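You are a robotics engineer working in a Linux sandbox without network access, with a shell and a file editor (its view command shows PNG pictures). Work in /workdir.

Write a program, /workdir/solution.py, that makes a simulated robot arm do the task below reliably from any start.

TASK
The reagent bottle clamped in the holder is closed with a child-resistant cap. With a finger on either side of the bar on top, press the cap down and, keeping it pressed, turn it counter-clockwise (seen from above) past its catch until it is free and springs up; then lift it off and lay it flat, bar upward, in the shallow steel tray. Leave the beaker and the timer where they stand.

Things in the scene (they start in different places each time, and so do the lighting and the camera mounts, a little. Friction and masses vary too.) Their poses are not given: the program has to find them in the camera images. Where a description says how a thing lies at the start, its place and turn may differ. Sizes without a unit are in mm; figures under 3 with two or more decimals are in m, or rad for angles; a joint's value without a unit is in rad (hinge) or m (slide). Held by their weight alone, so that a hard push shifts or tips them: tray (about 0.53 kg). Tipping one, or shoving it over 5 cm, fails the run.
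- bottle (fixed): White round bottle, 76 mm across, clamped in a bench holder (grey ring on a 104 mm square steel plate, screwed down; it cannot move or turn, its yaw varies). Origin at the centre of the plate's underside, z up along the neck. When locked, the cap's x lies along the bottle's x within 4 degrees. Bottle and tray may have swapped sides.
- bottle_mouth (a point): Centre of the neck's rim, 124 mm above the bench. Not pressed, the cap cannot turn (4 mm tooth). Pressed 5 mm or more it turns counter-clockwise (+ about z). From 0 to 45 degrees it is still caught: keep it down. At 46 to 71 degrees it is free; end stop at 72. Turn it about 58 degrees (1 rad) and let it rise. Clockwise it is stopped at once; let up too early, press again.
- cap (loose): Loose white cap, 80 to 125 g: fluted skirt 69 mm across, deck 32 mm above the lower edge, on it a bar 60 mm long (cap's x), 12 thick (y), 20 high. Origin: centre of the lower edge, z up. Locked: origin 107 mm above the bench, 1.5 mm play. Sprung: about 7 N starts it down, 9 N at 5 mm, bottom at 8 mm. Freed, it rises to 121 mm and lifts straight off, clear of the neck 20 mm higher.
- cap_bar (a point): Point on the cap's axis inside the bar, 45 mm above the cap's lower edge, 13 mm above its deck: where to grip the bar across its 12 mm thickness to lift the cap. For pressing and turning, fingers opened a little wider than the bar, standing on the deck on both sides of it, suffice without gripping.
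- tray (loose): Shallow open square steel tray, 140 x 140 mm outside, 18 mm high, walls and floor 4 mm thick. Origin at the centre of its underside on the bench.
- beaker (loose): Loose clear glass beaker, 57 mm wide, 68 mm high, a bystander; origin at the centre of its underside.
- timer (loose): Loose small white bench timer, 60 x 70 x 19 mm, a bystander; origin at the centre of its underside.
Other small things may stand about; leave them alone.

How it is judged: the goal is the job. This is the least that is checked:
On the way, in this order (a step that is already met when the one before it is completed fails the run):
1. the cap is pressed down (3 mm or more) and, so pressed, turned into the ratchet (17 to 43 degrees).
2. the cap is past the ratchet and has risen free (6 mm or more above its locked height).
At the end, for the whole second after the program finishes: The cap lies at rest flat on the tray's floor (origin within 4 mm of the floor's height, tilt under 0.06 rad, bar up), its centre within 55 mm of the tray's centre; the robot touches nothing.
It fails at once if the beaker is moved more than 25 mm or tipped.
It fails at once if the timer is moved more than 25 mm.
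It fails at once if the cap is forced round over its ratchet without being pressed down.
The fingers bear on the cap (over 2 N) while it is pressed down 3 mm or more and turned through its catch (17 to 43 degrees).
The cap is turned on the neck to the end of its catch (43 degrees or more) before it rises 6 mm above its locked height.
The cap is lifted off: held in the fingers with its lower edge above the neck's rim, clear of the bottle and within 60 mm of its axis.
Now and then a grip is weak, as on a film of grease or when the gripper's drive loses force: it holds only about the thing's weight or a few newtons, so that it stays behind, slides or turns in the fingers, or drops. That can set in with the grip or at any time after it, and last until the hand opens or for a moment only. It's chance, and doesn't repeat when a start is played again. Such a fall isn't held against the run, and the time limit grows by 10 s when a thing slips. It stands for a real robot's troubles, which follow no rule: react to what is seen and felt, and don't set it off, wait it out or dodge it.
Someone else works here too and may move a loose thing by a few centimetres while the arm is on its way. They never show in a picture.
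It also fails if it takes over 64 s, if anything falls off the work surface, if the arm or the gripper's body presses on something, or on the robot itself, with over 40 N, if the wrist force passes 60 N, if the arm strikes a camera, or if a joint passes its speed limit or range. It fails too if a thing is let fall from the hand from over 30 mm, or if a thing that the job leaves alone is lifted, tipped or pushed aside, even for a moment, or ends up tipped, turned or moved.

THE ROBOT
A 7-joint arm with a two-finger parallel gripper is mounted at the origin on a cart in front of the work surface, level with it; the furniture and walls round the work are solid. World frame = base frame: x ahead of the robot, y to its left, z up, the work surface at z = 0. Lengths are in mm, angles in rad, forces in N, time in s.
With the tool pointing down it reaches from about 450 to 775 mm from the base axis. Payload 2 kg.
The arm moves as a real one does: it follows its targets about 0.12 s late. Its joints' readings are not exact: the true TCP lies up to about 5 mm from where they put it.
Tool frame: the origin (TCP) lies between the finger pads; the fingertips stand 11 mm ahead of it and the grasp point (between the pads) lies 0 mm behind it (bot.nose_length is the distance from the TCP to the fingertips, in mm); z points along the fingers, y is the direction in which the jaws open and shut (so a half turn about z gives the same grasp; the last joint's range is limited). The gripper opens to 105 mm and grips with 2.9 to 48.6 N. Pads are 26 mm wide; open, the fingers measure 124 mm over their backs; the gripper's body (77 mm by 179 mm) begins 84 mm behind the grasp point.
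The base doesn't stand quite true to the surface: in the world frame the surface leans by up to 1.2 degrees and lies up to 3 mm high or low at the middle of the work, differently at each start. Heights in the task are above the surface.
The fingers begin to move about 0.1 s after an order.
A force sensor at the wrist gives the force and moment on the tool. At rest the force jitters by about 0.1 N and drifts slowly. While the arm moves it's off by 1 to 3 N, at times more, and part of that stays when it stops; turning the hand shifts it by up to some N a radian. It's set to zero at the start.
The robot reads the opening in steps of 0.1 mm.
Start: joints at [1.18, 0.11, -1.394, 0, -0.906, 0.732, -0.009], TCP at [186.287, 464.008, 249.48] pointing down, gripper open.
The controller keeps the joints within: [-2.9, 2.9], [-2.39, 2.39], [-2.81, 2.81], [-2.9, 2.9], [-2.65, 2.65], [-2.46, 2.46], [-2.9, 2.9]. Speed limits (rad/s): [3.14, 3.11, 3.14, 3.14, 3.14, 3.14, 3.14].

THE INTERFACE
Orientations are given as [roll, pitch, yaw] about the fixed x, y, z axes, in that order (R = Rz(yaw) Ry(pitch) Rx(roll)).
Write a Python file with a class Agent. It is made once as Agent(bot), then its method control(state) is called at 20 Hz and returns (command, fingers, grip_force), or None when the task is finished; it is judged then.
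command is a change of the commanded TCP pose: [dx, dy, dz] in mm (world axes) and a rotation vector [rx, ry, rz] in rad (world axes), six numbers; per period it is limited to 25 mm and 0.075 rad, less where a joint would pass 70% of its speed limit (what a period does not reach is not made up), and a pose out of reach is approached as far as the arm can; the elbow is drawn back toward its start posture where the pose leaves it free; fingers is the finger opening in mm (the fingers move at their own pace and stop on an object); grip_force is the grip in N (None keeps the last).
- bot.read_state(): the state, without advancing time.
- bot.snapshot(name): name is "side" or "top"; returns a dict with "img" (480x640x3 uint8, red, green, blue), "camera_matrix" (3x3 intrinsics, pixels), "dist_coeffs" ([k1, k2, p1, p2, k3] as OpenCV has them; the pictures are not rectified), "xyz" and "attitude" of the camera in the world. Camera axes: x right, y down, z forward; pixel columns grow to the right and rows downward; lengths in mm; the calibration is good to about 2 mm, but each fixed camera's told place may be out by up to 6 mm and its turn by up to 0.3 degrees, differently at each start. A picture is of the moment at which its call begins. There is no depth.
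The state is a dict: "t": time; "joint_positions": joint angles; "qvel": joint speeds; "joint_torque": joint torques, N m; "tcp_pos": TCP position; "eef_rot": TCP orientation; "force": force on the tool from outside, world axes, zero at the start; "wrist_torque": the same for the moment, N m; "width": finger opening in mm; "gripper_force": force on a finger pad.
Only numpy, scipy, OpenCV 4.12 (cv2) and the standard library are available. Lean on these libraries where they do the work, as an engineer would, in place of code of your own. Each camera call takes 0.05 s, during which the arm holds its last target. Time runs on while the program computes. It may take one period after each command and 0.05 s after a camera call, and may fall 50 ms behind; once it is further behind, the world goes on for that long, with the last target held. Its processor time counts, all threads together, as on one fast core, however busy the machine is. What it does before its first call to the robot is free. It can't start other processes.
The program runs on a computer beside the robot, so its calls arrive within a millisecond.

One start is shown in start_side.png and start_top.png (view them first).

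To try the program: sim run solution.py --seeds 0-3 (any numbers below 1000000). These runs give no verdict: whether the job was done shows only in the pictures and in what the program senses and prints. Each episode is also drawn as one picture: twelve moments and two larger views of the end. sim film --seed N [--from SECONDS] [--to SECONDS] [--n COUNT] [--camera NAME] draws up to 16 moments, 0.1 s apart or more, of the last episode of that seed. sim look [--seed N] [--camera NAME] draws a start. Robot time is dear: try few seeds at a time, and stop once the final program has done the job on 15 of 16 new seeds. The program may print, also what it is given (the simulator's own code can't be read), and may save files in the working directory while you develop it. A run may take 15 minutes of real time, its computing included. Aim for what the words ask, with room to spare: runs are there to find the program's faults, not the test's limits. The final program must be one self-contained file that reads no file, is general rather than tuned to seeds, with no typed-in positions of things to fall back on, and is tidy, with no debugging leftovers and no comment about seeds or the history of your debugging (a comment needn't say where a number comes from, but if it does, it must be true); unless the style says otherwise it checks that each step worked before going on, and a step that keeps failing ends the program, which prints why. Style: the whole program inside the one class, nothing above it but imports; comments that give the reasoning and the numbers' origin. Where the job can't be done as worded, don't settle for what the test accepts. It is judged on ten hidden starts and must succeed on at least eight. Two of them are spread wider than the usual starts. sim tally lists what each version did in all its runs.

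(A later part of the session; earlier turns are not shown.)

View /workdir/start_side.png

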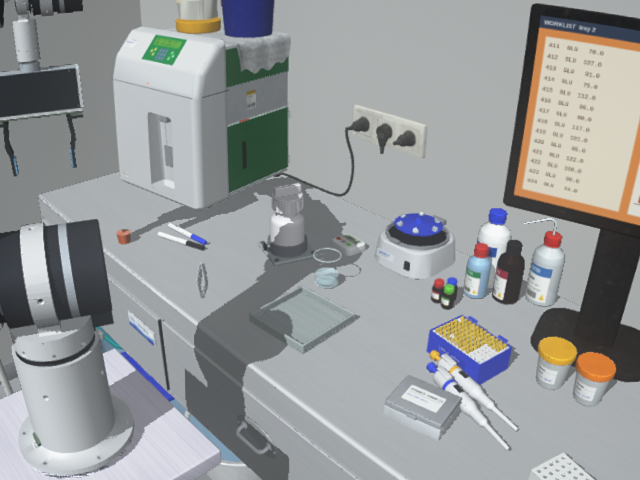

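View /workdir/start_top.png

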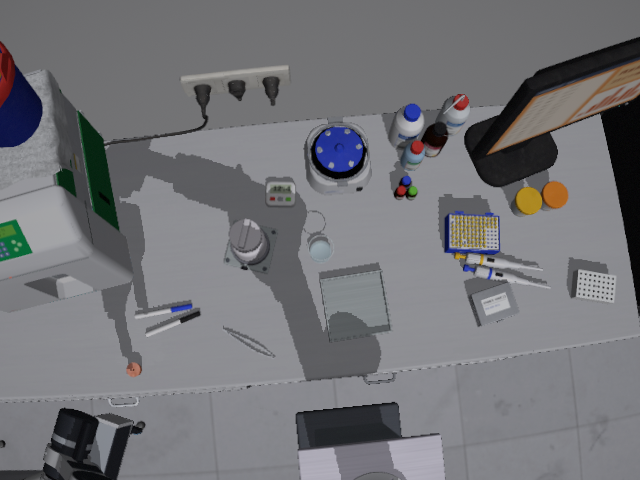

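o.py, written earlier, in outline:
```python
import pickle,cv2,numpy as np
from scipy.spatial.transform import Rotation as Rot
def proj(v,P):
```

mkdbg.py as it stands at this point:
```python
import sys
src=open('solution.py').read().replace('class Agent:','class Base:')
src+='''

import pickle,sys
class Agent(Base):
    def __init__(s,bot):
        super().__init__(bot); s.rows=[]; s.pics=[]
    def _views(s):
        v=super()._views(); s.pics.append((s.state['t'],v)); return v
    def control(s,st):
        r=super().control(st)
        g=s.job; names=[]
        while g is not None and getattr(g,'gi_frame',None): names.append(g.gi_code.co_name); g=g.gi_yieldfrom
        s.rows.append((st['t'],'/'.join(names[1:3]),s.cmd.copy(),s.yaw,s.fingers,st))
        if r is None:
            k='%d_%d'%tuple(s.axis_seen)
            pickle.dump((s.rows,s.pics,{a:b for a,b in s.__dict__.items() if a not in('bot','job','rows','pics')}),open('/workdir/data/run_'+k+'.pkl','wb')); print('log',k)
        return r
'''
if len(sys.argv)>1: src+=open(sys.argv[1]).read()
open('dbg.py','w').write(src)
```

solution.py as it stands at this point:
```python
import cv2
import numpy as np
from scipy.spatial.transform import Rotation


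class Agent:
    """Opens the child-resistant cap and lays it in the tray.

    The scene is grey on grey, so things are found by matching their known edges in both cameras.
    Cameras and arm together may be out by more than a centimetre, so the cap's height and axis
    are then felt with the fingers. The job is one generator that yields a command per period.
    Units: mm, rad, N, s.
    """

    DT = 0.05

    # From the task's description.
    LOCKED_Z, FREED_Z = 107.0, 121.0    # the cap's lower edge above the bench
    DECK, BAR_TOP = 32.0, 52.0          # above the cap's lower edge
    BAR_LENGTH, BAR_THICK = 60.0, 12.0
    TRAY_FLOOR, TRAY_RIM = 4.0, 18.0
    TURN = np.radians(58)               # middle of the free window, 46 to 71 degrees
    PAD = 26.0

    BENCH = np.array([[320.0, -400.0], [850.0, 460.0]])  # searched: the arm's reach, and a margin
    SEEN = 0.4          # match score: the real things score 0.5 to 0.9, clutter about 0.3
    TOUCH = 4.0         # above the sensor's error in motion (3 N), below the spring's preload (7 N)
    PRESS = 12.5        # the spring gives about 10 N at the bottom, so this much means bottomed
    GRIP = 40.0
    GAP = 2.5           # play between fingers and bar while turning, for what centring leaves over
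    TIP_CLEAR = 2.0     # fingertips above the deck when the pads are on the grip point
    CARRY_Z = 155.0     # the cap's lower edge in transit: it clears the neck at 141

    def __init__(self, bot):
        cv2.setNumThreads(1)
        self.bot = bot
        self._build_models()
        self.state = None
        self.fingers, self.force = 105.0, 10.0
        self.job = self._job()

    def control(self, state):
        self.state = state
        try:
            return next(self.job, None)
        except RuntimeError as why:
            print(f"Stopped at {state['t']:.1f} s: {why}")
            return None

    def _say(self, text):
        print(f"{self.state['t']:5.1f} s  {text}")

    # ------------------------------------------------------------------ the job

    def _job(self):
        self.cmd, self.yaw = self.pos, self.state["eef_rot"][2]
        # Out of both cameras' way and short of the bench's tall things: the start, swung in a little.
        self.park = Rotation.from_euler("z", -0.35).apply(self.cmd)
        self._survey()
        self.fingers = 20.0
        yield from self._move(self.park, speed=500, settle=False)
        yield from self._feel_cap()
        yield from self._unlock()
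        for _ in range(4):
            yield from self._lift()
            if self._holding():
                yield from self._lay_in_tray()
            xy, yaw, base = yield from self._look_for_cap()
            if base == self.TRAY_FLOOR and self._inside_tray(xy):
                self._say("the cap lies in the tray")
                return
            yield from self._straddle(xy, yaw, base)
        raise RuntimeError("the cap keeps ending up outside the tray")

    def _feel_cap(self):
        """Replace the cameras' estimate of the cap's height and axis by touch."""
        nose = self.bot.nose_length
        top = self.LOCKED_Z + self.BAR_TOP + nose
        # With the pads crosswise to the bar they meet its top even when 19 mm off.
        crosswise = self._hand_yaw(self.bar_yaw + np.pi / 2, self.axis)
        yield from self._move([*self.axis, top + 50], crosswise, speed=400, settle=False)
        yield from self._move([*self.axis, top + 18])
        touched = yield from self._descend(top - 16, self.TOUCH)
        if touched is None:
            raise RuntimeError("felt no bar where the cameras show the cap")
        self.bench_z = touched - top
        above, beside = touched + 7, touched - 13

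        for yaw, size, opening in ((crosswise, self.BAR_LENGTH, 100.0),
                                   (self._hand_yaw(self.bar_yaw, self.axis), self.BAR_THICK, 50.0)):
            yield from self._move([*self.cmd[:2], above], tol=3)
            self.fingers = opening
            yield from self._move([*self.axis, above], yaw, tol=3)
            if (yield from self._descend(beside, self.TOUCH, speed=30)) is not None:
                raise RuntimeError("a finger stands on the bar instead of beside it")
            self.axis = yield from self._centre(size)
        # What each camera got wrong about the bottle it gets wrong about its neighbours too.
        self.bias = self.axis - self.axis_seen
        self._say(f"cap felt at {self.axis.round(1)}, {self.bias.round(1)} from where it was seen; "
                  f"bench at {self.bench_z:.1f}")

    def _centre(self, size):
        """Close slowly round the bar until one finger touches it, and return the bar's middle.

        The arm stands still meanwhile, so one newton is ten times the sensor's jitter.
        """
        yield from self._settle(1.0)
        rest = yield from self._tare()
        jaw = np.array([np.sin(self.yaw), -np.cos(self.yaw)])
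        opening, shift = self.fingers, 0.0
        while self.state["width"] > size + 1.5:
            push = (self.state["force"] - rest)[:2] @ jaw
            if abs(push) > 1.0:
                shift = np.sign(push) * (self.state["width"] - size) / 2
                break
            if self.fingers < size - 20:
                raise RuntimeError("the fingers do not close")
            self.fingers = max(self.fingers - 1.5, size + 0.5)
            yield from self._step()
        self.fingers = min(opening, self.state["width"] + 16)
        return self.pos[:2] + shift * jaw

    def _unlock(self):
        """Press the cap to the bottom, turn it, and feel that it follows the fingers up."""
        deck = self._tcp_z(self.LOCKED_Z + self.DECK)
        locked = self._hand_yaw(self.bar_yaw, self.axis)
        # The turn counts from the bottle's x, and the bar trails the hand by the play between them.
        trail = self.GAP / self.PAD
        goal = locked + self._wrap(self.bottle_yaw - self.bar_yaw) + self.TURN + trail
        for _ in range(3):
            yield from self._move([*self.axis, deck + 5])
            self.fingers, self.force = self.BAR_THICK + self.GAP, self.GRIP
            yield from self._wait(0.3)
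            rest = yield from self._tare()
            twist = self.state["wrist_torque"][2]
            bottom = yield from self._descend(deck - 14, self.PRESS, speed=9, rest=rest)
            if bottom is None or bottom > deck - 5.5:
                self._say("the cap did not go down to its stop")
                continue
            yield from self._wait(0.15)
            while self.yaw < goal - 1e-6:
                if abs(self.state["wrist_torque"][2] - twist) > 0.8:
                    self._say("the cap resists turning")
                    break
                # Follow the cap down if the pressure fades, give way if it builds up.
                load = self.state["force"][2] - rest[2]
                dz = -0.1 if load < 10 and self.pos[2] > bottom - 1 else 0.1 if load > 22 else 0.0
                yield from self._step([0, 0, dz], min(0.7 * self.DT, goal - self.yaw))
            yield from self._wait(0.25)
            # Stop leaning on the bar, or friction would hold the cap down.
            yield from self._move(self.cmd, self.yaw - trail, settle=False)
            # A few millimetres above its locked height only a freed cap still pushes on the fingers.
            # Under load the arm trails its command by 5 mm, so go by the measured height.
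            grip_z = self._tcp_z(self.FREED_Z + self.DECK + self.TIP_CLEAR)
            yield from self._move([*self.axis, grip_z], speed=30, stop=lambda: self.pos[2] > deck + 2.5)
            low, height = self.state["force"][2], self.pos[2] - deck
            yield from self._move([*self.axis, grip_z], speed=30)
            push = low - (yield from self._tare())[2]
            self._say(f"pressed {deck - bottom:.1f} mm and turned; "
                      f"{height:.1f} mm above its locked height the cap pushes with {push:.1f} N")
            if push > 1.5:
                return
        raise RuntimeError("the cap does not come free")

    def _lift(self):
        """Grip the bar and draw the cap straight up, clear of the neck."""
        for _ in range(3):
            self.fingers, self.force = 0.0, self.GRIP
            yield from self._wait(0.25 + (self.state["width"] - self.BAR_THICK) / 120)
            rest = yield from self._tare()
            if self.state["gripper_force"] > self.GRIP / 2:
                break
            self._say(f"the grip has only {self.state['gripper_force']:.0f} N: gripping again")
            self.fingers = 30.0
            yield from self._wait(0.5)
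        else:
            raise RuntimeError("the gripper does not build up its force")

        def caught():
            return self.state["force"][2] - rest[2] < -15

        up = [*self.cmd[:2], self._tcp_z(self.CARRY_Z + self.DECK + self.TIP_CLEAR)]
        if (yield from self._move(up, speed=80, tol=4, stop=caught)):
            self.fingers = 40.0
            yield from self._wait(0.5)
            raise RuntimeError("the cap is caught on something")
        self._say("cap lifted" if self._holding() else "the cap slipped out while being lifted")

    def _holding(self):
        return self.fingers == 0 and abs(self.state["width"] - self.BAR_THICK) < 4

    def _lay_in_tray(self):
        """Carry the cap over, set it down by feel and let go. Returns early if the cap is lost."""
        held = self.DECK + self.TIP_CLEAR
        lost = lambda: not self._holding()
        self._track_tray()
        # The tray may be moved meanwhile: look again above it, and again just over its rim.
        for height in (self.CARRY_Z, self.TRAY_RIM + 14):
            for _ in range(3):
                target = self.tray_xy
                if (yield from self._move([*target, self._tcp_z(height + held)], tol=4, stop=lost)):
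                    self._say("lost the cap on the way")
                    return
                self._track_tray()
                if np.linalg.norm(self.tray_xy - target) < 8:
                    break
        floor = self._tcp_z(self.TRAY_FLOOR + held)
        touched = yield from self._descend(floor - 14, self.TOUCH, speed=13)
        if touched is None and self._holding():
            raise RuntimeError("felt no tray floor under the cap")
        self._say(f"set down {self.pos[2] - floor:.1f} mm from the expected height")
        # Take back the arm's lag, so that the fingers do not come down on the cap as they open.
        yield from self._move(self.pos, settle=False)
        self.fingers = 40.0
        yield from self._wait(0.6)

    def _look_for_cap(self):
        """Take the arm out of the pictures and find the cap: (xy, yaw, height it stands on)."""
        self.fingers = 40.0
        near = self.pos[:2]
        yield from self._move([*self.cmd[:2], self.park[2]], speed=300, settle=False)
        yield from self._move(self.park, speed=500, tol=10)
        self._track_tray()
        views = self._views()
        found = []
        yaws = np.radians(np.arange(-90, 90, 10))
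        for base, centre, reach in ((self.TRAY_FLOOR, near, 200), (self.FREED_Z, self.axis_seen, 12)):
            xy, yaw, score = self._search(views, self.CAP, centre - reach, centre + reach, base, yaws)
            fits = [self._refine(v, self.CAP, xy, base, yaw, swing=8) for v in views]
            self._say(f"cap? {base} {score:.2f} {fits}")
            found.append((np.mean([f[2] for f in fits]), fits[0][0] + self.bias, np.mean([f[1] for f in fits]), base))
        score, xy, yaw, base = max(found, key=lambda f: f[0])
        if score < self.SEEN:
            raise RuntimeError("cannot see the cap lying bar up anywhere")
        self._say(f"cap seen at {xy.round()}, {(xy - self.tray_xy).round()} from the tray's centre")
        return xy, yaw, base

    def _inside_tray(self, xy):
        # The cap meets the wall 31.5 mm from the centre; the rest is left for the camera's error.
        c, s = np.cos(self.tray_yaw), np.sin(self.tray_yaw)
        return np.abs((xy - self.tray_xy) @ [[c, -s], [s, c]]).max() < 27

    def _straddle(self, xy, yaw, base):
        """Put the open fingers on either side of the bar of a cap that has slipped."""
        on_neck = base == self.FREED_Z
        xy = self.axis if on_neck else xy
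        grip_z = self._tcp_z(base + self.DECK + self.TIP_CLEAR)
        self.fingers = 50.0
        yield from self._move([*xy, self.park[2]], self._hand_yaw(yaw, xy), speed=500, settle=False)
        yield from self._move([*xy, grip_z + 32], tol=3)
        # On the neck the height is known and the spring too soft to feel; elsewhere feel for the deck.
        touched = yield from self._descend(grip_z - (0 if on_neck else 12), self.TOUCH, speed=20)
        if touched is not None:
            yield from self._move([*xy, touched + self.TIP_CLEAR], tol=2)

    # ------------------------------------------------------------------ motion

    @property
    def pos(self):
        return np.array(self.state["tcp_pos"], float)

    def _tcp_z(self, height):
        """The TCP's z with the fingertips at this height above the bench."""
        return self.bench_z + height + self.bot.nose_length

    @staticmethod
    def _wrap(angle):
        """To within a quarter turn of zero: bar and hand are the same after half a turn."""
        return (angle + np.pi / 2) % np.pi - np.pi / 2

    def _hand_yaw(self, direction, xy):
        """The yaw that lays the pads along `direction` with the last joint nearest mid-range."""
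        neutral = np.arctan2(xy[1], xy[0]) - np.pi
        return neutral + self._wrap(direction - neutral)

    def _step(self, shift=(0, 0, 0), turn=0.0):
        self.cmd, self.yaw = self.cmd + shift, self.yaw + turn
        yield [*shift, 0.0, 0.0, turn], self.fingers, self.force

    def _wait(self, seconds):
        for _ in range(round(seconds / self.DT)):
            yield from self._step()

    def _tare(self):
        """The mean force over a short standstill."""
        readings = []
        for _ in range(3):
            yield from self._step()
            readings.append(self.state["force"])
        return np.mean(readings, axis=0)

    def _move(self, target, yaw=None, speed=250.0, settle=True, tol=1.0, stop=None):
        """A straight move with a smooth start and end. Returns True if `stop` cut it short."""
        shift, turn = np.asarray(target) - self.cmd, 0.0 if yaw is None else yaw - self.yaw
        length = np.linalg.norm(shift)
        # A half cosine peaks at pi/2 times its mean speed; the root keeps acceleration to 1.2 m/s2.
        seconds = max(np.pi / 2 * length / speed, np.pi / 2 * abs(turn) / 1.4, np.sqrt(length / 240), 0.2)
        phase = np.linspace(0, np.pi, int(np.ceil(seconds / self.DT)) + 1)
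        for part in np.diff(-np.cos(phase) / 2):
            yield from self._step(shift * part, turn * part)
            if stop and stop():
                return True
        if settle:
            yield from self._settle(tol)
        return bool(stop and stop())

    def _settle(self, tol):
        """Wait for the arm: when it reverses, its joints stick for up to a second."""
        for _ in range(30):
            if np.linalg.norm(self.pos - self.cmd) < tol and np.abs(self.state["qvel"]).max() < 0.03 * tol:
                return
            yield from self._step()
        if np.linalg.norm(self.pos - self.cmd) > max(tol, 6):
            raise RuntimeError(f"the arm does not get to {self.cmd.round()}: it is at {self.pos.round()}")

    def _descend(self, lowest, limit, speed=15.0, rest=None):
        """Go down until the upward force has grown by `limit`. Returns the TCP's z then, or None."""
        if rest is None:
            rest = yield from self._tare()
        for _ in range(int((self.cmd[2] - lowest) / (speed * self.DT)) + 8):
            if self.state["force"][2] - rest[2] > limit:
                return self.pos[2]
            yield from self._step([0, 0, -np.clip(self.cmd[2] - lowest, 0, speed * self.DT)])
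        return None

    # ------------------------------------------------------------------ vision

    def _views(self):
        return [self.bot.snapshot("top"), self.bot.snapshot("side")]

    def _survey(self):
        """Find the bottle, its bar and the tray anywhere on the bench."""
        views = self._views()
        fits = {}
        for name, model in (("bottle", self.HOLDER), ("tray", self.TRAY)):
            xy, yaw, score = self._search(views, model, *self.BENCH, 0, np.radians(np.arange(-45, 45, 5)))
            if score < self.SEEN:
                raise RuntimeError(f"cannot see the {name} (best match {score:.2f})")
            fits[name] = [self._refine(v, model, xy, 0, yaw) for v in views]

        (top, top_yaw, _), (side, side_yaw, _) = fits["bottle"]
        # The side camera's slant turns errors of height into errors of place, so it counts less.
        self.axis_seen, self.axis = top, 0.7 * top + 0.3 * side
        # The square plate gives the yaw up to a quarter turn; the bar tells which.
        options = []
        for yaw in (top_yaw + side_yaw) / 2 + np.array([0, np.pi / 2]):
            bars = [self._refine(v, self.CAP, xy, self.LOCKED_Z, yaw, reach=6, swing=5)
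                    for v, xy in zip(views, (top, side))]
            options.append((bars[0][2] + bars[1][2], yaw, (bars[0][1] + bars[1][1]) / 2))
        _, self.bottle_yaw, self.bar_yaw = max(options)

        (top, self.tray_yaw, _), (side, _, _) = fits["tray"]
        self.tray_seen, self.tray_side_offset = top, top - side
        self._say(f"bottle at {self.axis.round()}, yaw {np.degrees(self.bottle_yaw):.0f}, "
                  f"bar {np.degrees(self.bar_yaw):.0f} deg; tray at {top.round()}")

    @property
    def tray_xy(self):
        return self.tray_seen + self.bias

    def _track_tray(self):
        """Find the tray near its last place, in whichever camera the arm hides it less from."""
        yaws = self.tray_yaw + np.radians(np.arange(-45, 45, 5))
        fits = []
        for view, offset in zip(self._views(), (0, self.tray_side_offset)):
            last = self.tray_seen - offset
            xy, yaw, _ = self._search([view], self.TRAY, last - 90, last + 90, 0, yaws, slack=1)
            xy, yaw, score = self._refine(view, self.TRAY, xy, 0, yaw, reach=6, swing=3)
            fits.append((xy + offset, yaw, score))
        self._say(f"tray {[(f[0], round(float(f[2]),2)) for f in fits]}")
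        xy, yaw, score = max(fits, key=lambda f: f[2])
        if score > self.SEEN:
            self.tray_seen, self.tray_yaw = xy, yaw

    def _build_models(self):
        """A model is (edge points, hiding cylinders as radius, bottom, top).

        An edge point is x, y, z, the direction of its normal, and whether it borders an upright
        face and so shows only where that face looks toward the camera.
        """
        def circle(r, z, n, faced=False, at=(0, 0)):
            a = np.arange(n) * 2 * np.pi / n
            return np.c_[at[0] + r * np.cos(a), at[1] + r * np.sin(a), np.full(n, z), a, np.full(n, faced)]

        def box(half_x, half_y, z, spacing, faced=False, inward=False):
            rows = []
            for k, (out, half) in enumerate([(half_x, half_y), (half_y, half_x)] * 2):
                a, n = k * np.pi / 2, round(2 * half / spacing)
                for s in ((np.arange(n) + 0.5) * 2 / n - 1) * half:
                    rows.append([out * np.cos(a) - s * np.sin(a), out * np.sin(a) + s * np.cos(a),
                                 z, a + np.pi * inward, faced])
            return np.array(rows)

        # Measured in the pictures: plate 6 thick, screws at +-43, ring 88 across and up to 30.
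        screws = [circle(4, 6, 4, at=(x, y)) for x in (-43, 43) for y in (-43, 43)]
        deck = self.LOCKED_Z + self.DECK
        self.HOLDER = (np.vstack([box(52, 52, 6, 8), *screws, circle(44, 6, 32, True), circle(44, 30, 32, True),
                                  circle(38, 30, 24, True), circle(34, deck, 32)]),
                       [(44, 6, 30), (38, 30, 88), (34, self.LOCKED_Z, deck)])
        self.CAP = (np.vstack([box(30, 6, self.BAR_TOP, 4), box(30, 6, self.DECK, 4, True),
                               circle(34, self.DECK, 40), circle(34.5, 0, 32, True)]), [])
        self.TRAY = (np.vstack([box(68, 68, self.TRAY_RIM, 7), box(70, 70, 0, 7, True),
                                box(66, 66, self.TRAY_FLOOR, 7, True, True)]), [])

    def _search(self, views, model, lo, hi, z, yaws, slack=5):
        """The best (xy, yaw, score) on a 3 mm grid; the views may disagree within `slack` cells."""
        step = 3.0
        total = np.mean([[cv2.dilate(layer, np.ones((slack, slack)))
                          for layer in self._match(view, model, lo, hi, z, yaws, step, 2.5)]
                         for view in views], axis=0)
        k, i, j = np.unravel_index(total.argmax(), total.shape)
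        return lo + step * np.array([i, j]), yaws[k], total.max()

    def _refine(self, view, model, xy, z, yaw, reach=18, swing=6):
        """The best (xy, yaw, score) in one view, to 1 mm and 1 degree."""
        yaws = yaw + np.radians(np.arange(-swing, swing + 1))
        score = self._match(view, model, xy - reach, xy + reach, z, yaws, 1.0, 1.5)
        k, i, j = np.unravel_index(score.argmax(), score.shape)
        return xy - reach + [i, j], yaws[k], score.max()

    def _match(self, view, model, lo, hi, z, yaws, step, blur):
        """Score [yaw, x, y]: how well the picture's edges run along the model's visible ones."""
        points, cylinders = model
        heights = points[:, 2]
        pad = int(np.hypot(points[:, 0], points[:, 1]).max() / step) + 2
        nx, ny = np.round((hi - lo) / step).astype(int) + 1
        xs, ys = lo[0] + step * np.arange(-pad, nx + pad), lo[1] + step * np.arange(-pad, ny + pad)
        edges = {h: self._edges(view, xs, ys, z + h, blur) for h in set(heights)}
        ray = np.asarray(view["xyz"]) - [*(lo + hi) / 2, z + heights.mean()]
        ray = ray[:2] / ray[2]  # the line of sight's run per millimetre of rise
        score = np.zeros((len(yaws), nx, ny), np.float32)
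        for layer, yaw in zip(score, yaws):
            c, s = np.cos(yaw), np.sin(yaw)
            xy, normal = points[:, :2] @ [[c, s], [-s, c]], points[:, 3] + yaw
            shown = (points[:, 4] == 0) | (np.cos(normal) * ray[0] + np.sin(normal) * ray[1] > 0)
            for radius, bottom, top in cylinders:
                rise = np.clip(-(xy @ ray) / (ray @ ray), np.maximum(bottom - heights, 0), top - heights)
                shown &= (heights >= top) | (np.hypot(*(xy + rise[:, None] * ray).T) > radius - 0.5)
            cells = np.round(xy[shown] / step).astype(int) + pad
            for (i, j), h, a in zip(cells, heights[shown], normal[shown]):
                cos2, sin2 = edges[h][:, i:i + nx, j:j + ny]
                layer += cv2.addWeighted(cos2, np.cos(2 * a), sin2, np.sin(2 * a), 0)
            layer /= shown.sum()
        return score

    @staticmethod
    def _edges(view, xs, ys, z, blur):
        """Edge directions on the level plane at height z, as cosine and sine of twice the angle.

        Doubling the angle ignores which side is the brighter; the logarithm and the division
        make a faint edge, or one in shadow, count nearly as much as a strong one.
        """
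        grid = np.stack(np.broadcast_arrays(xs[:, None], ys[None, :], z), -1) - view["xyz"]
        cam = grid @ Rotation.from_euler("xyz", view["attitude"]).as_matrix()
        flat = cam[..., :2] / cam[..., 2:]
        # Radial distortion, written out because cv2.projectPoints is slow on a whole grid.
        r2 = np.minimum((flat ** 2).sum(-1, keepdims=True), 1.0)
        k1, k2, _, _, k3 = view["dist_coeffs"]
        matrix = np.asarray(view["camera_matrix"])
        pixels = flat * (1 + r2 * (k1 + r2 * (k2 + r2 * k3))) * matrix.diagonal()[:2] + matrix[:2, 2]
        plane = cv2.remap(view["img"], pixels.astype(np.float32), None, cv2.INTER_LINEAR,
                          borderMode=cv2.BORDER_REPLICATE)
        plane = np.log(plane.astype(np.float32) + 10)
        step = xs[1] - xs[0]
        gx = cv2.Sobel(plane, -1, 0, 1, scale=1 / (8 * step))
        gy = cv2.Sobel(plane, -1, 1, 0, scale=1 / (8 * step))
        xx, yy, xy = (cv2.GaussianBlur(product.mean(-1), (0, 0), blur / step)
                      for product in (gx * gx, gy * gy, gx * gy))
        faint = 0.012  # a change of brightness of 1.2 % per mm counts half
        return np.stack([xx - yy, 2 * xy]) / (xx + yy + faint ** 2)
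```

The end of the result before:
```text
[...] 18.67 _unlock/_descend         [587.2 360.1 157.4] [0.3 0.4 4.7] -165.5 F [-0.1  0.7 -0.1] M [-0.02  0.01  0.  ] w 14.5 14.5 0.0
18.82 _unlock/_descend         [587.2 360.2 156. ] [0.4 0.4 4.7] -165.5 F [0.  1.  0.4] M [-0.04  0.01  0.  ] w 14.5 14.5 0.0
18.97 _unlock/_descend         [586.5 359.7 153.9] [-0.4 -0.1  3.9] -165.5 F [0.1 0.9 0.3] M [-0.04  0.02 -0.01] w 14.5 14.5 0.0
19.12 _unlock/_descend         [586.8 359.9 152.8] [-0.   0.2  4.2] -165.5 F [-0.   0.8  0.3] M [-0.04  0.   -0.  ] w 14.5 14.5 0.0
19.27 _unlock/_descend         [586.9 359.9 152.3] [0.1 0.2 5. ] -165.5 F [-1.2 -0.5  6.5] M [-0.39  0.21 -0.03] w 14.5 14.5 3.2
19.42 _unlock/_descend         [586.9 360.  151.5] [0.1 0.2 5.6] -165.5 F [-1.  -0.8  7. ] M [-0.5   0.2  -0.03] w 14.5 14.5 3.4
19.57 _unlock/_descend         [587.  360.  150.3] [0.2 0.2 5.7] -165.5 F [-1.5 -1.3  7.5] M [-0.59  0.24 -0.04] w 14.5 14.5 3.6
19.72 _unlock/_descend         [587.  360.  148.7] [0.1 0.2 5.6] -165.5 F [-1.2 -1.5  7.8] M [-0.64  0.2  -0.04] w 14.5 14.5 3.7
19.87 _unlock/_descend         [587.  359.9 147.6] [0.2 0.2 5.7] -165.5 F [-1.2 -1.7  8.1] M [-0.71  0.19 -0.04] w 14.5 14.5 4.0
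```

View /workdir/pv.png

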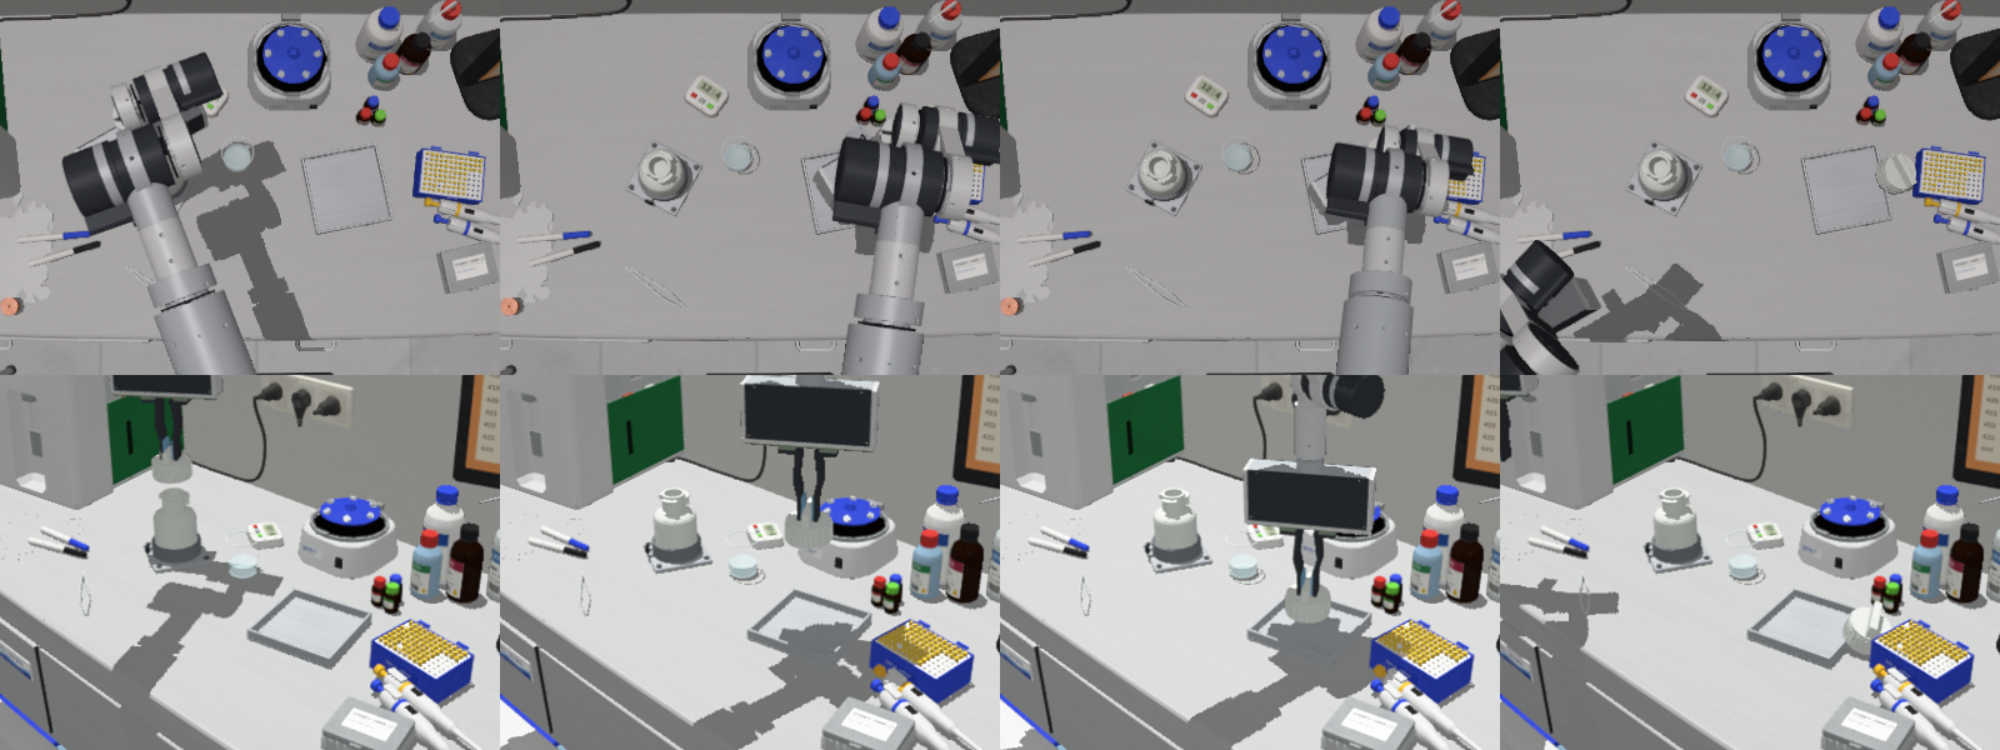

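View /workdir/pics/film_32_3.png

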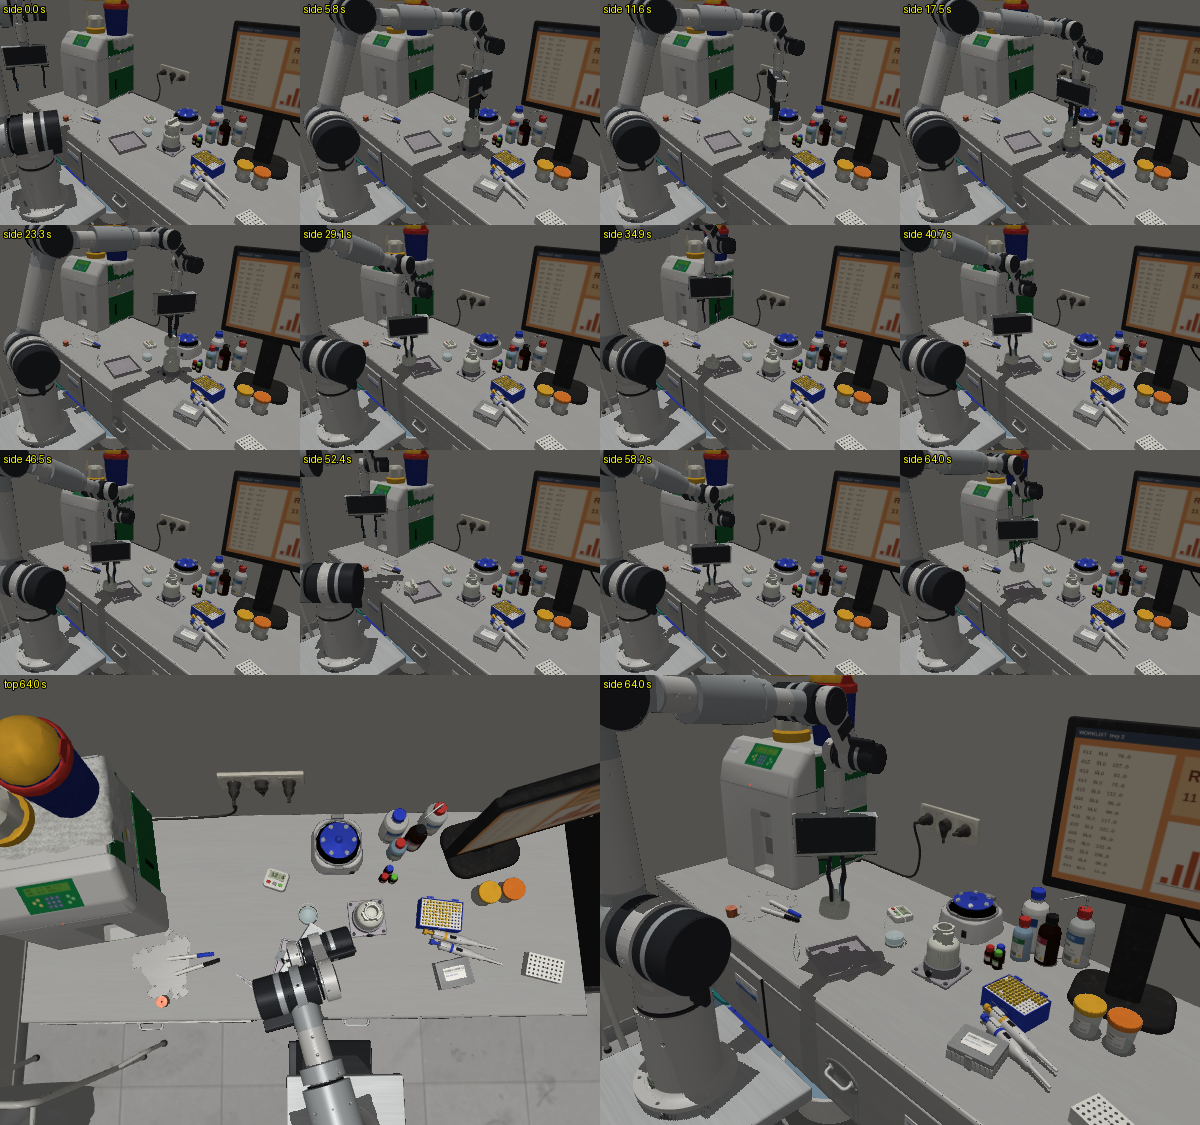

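```bash
cd /workdir; python3 - <<'E'
s=open('solution.py').read()
def rep(a,b):
    global s
    assert s.count(a)==1,a
    s=s.replace(a,b)
def between(a,b,new):
    global s
    i=s.index(a);j=s.index(b,i); s=s[:i]+new+s[j:]
rep("deck - 14, self.PRESS, speed=9","deck - 24, self.PRESS, speed=10")
rep("floor - 14,","floor - 20,")
between("    def _track_tray","    def _build_models",'''    def _track_tray(self):
        """Follow the tray from its last place. Only the side camera sees under the arm."""
        view, last = self.bot.snapshot("side"), self.tray_seen - self.tray_side_offset
        yaws = self.tray_yaw + np.radians(np.arange(-30, 31, 5))
        xy, yaw, _ = self._search([view], self.TRAY, last - 66, last + 66, 0, yaws, slack=1)
        xy, yaw, score = self._refine(view, self.TRAY, xy, 0, yaw, reach=6, swing=3)
        self._say(f"tray {xy - last} {score:.2f}")
        if score < self.SEEN:
            self._say("the tray is hidden: keeping its last place")
            return
        if np.linalg.norm(xy - last) > 8:
            self._say(f"the tray has moved by {xy - last}")
        self.tray_seen, self.tray_yaw = xy + self.tray_side_offset, yaw

''')
between("    def _search","    def _refine",'''    def _search(self, views, model, lo, hi, z, yaws, slack=5, before=()):
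        """The best (xy, yaw, score) on a 3 mm grid; the views may disagree within `slack` cells.

        Whatever matches in the pictures `before` as well is clutter, and is taken off the score.
        """
        step = 3.0
        scores = np.array([self._match(view, model, lo, hi, z, yaws, step, 2.5) for view in views])
        for score, view in zip(scores, before):
            score -= self._match(view, model, lo, hi, z, yaws, step, 2.5).clip(min=0)
        total = maximum_filter(scores, size=(1, 1, slack, slack)).mean(axis=0)
        k, i, j = np.unravel_index(total.argmax(), total.shape)
        return lo + step * np.array([i, j]), yaws[k], total.max()

''')
rep("from scipy.spatial","from scipy.ndimage import maximum_filter\nfrom scipy.spatial")
rep("        views = self._views()\n        fits = {}","        views = self.first_views = self._views()\n        fits = {}")
rep("        self._track_tray()\n        views = self._views()\n","        self._track_tray()\n        return self._find_cap(self._views(), near)\n\n    def _find_cap(self, views, near):\n")
between("        found = []\n","    def _inside_tray",'''        found = []
        yaws = np.radians(np.arange(-90, 90, 10))
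        # One height serves for the tray's floor and the bench; the cap may also be on the neck still.
        for base, centre, reach, before in ((self.TRAY_FLOOR, near, 210, self.first_views),
                                            (self.FREED_Z, self.axis_seen, 12, ())):
            xy, yaw, score = self._search(views, self.CAP, centre - reach, centre + reach, base, yaws, before=before)
            top, side = (self._refine(view, self.CAP, xy, base, yaw, swing=8) for view in views)
            self._say(f"cap? {base} {score:.2f} {top[0].round()} {top[2]:.2f} {side[2]:.2f}")
            if score > 0.3 and (top[2] + side[2]) / 2 > self.SEEN:
                found.append((top[2] + side[2], top[0] + self.bias, (top[1] + side[1]) / 2, base))
        if not found:
            raise RuntimeError("cannot see the cap lying bar up anywhere")
        _, xy, yaw, base = max(found, key=lambda f: f[0])
        self._say(f"cap seen at {xy.round()}, {(xy - self.tray_xy).round()} from the tray's centre")
        return xy, yaw, base

''')
open('solution.py','w').write(s)
E
cat > tc.py <<'E'
import pickle,glob,numpy as np,cv2
from solution import Agent
from o import proj
for f in sorted(glob.glob('data/run_*')):
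    rows,pics,d=pickle.load(open(f,'rb'))
    a=Agent(None); m=(a.CAP,a.TRAY); a.__dict__.update(d); a.first_views=pics[0][1]; print(f)
    try: a._find_cap(pics[-1][1],a.tray_xy)
    except RuntimeError as e: print(e)
rows,pics,d=pickle.load(open('data/run_414_-141.pkl','rb'))
v=pics[-1][1][1]; xy=np.array([412,-145.])
im=cv2.resize(v['img'][:,:,::-1],None,fx=6,fy=6,interpolation=cv2.INTER_CUBIC)
for z in(107,124,141,155):
    p=((proj(v,[*xy,z])[0]+.5)*6).astype(int); cv2.line(im,(p[0]-10,p[1]),(p[0]+10,p[1]),(0,0,255),1); cv2.putText(im,str(z),(p[0]+160,p[1]),0,.6,(0,0,255))
cv2.imwrite('pv.png',im[p[1]-150:p[1]+450,p[0]-300:p[0]+300])
E
python3 tc.py
```

View /workdir/pv.png

```text
data/run_414_-141.pkl
 31.7 s  cap? 4.0 0.53 [511. 159.] 0.60 0.67
 31.7 s  cap? 121.0 0.28 [ 408. -130.] 0.46 0.12
 31.7 s  cap seen at [512. 154.], [-2. -5.] from the tray's centre
data/run_558_107.pkl
 30.0 s  cap? 4.0 0.62 [518. -72.] 0.73 0.64
 30.0 s  cap? 121.0 0.25 [539.  97.] 0.44 0.06
 30.0 s  cap seen at [513. -76.], [-2. -1.] from the tray's centre
data/run_588_363.pkl
 34.7 s  cap? 4.0 0.54 [436.  29.] 0.55 0.65
 34.7 s  cap? 121.0 0.28 [564. 349.] 0.37 0.36
 34.7 s  cap seen at [435.  26.], [-4.  4.] from the tray's centre
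data/run_594_232.pkl
 41.0 s  cap? 4.0 0.34 [ 597. -194.] 0.45 0.38
 41.0 s  cap? 121.0 0.26 [579. 224.] 0.48 0.06
 41.0 s  cap seen at [ 592. -196.], [  29. -101.] from the tray's centre
data/run_597_212.pkl
 32.0 s  cap? 4.0 0.57 [480.   7.] 0.55 0.70
 32.0 s  cap? 121.0 0.28 [584. 205.] 0.47 0.11
 32.0 s  cap seen at [482.   9.], [ 5. -3.] from the tray's centre
data/run_618_-36.pkl
 30.9 s  cap? 4.0 0.63 [535. 183.] 0.71 0.69
 30.9 s  cap? 121.0 0.23 [605. -27.] 0.50 0.09
 30.9 s  cap seen at [542. 175.], [ 4. -0.] from the tray's centre
```

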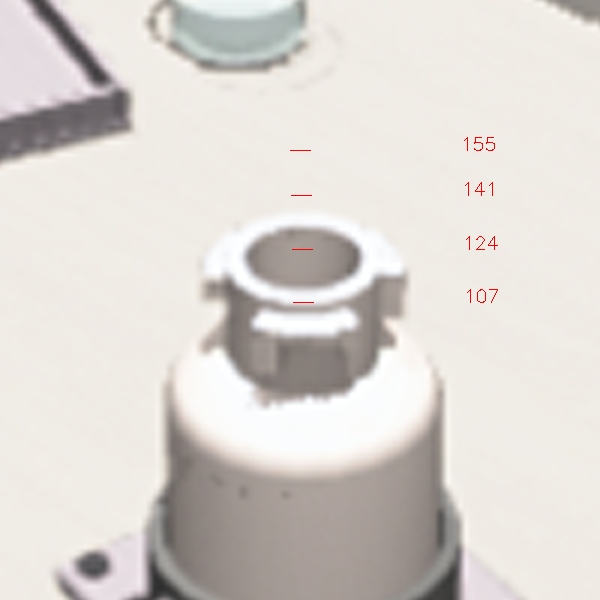

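```bash
cd /workdir; sed -i 's/CARRY_Z = 155.0 /CARRY_Z = 150.0 /' solution.py; python3 mkdbg.py; (sim run dbg.py --seeds 0; sim run dbg.py --seeds 3-4;  sim run dbg.py --seeds 7-11) | grep -v drawn
```

```text
seed 0: ran (31.77 s, 0.77 s of it while the program computed)
  peaks (forces smoothed over 0.04 s; joint_speed as a share of its limit): {'wrist_N': 16.48, 'joint_speed': 0.43}
  printed:
      0.0 s  bottle at [592. 233.], yaw -29, bar -27 deg; tray at [569. -93.]
     12.6 s  cap felt at [588.9 230.7], [-5.1 -1.3] from where it was seen; bench at 7.7
     19.9 s  pressed 8.9 mm and turned; 3.2 mm above its locked height the cap pushes with 4.8 N
     20.9 s  cap lifted
     20.9 s  tray [0. 0.] 0.83
     23.0 s  tray [0. 1.] 0.61
     23.8 s  tray [1. 0.] 0.41
     26.6 s  set down -3.3 mm from the expected height
     30.1 s  tray [-1. -1.] 0.76
     30.1 s  cap? 4.0 0.60 [567. -91.] 0.64 0.64
     30.1 s  cap? 121.0 0.26 [579. 224.] 0.48 0.06
     30.1 s  cap seen at [562. -92.], [-2.  2.] from the tray's centre
     30.1 s  the cap lies in the tray
    log 594_232
1 run
seed 3: ran (32.47 s, 0.82 s of it while the program computed)
  peaks (forces smoothed over 0.04 s; joint_speed as a share of its limit): {'wrist_N': 20.59, 'joint_speed': 0.43}; upsets: ['tray was moved 25 mm at 2.6 s']
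  printed:
      0.0 s  bottle at [580. -82.], yaw 5, bar 4 deg; tray at [454.  88.]
     15.1 s  cap felt at [581.4 -77.9], [-0.6  3.1] from where it was seen; bench at -0.6
     21.6 s  pressed 9.2 mm and turned; 3.5 mm above its locked height the cap pushes with 4.2 N
     22.6 s  cap lifted
     22.6 s  tray [-12.  21.] 0.85
     22.6 s  the tray has moved by [-12.  21.]
     24.1 s  tray [ 1. -1.] 0.49
     25.1 s  tray [1. 3.] 0.34
     25.1 s  the tray is hidden: keeping its last place
     27.7 s  set down -1.6 mm from the expected height
     30.8 s  tray [-1.  1.] 0.78
     30.8 s  cap? 4.0 0.55 [439. 107.] 0.53 0.68
     30.8 s  cap? 121.0 0.34 [562. -64.] 0.47 0.32
     30.8 s  cap seen at [439. 110.], [-3. -2.] from the tray's centre
     30.8 s  the cap lies in the tray
    log 582_-81
seed 4: ran (30.02 s, 0.77 s of it while the program computed)
  peaks (forces smoothed over 0.04 s; joint_speed as a share of its limit): {'wrist_N': 17.73, 'joint_speed': 0.43}
  printed:
      0.0 s  bottle at [570. 223.], yaw -25, bar -24 deg; tray at [568.   5.]
     12.7 s  cap felt at [575.4 220.8], [ 7.4 -2.2] from where it was seen; bench at 6.8
     19.2 s  pressed 9.1 mm and turned; 2.7 mm above its locked height the cap pushes with 4.5 N
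     20.2 s  cap lifted
     20.2 s  tray [ 0. -1.] 0.85
     21.7 s  tray [0. 1.] 0.75
     22.6 s  tray [0. 0.] 0.60
     25.1 s  set down 1.1 mm from the expected height
     28.3 s  tray [0. 0.] 0.80
     28.3 s  cap? 4.0 0.58 [565.   6.] 0.59 0.68
     28.3 s  cap? 121.0 0.24 [560. 217.] 0.47 0.11
     28.3 s  cap seen at [572.   4.], [-3.  1.] from the tray's centre
     28.3 s  the cap lies in the tray
    log 568_223
2 run
seed 7: ran (30.57 s, 0.97 s of it while the program computed)
  peaks (forces smoothed over 0.04 s; joint_speed as a share of its limit): {'wrist_N': 18.87, 'joint_speed': 0.43}
  printed:
      0.0 s  bottle at [502.  48.], yaw -15, bar -17 deg; tray at [548. 256.]
     13.6 s  cap felt at [500.8  44.9], [-3.2 -2.1] from where it was seen; bench at 2.0
     20.5 s  pressed 8.7 mm and turned; 3.0 mm above its locked height the cap pushes with 4.7 N
     21.5 s  cap lifted
     21.5 s  tray [0. 0.] 0.78
     23.0 s  tray [3. 1.] 0.64
     23.8 s  tray [0. 0.] 0.52
     26.0 s  set down 4.9 mm from the expected height
     28.9 s  tray [-3.  0.] 0.68
     28.9 s  cap? 4.0 0.56 [548. 256.] 0.62 0.69
     28.9 s  cap? 121.0 0.29 [494.  51.] 0.50 0.06
     28.9 s  cap seen at [545. 254.], [-0. -1.] from the tray's centre
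     28.9 s  the cap lies in the tray
    log 504_47
seed 8: ran (31.26 s, 0.66 s of it while the program computed)
  peaks (forces smoothed over 0.04 s; joint_speed as a share of its limit): {'wrist_N': 19.34, 'joint_speed': 0.5}; upsets: ['tray was moved 16 mm at 22.1 s']
  printed:
      0.0 s  bottle at [539. 198.], yaw 16, bar 14 deg; tray at [556. -50.]
     13.2 s  cap felt at [540.7 201.5], [1.7 1.5] from where it was seen; bench at 3.4
     19.8 s  pressed 8.9 mm and turned; 2.6 mm above its locked height the cap pushes with 4.9 N
     20.8 s  cap lifted
     20.8 s  tray [0. 0.] 0.85
     22.5 s  tray [10. 13.] 0.67
     22.5 s  the tray has moved by [10. 13.]
     23.0 s  tray [0. 0.] 0.64
     23.8 s  tray [0. 0.] 0.47
     26.3 s  set down 0.9 mm from the expected height
     29.7 s  tray [-1.  0.] 0.77
     29.7 s  cap? 4.0 0.58 [568. -38.] 0.59 0.65
     29.7 s  cap? 121.0 0.28 [527. 195.] 0.52 0.05
     29.7 s  cap seen at [570. -37.], [ 3. -1.] from the tray's centre
     29.7 s  the cap lies in the tray
    log 539_200
seed 9: ran (32.36 s, 0.66 s of it while the program computed)
  peaks (forces smoothed over 0.04 s; joint_speed as a share of its limit): {'wrist_N': 22.56, 'joint_speed': 0.43}; upsets: ['tray was moved 22 mm at 23.6 s']
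  printed:
      0.0 s  bottle at [567.  55.], yaw 16, bar 15 deg; tray at [544. 223.]
     15.4 s  cap felt at [568.   53.6], [-3.  -0.4] from where it was seen; bench at 3.8
     21.8 s  pressed 9.0 mm and turned; 2.6 mm above its locked height the cap pushes with 4.1 N
     22.8 s  cap lifted
     22.8 s  tray [0. 0.] 0.82
     24.0 s  tray [-18. -10.] 0.75
     24.0 s  the tray has moved by [-18. -10.]
     24.4 s  tray [0. 1.] 0.76
     25.3 s  tray [1. 0.] 0.60
     27.8 s  set down -0.1 mm from the expected height
     30.7 s  tray [-1. -1.] 0.74
     30.7 s  cap? 4.0 0.52 [522. 216.] 0.62 0.60
     30.7 s  cap? 121.0 0.27 [558.  60.] 0.44 0.07
     30.7 s  cap seen at [519. 215.], [-4.  3.] from the tray's centre
     30.7 s  the cap lies in the tray
    log 571_54
seed 10: ran (30.75 s, 0.75 s of it while the program computed)
  peaks (forces smoothed over 0.04 s; joint_speed as a share of its limit): {'wrist_N': 17.09, 'joint_speed': 0.43}
  printed:
      0.0 s  bottle at [536. 145.], yaw -20, bar -20 deg; tray at [497. -79.]
     13.1 s  cap felt at [535.8 137.3], [ 0.8 -4.7] from where it was seen; bench at 6.3
     19.7 s  pressed 9.0 mm and turned; 3.6 mm above its locked height the cap pushes with 3.9 N
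     20.7 s  cap lifted
     20.7 s  tray [0. 0.] 0.82
     22.2 s  tray [ 1. -1.] 0.59
     23.1 s  tray [0. 1.] 0.53
     25.7 s  set down -0.9 mm from the expected height
     29.2 s  tray [-1.  0.] 0.73
     29.2 s  cap? 4.0 0.57 [498. -81.] 0.68 0.64
     29.2 s  cap? 121.0 0.24 [526. 138.] 0.49 0.08
     29.2 s  cap seen at [499. -86.], [ 1. -2.] from the tray's centre
     29.2 s  the cap lies in the tray
    log 535_142
seed 11: ran (31.52 s, 0.62 s of it while the program computed)
  peaks (forces smoothed over 0.04 s; joint_speed as a share of its limit): {'wrist_N': 16.22, 'joint_speed': 0.43}
  printed:
      0.0 s  bottle at [510. 158.], yaw -28, bar -24 deg; tray at [ 433. -148.]
     13.6 s  cap felt at [514.5 156.7], [8.5 1.7] from where it was seen; bench at -0.7
     20.0 s  pressed 9.1 mm and turned; 3.1 mm above its locked height the cap pushes with 4.5 N
     21.0 s  cap lifted
     21.0 s  tray [0. 0.] 0.70
     23.1 s  tray [0. 0.] 0.72
     23.9 s  tray [0. 1.] 0.56
     26.3 s  set down 1.7 mm from the expected height
     29.9 s  tray [ 0. -1.] 0.69
     29.9 s  cap? 4.0 0.57 [ 433. -147.] 0.62 0.64
     29.9 s  cap? 121.0 0.23 [496. 154.] 0.49 0.05
     29.9 s  cap seen at [ 441. -145.], [-0.  1.] from the tray's centre
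     29.9 s  the cap lies in the tray
    log 506_155
5 run
```

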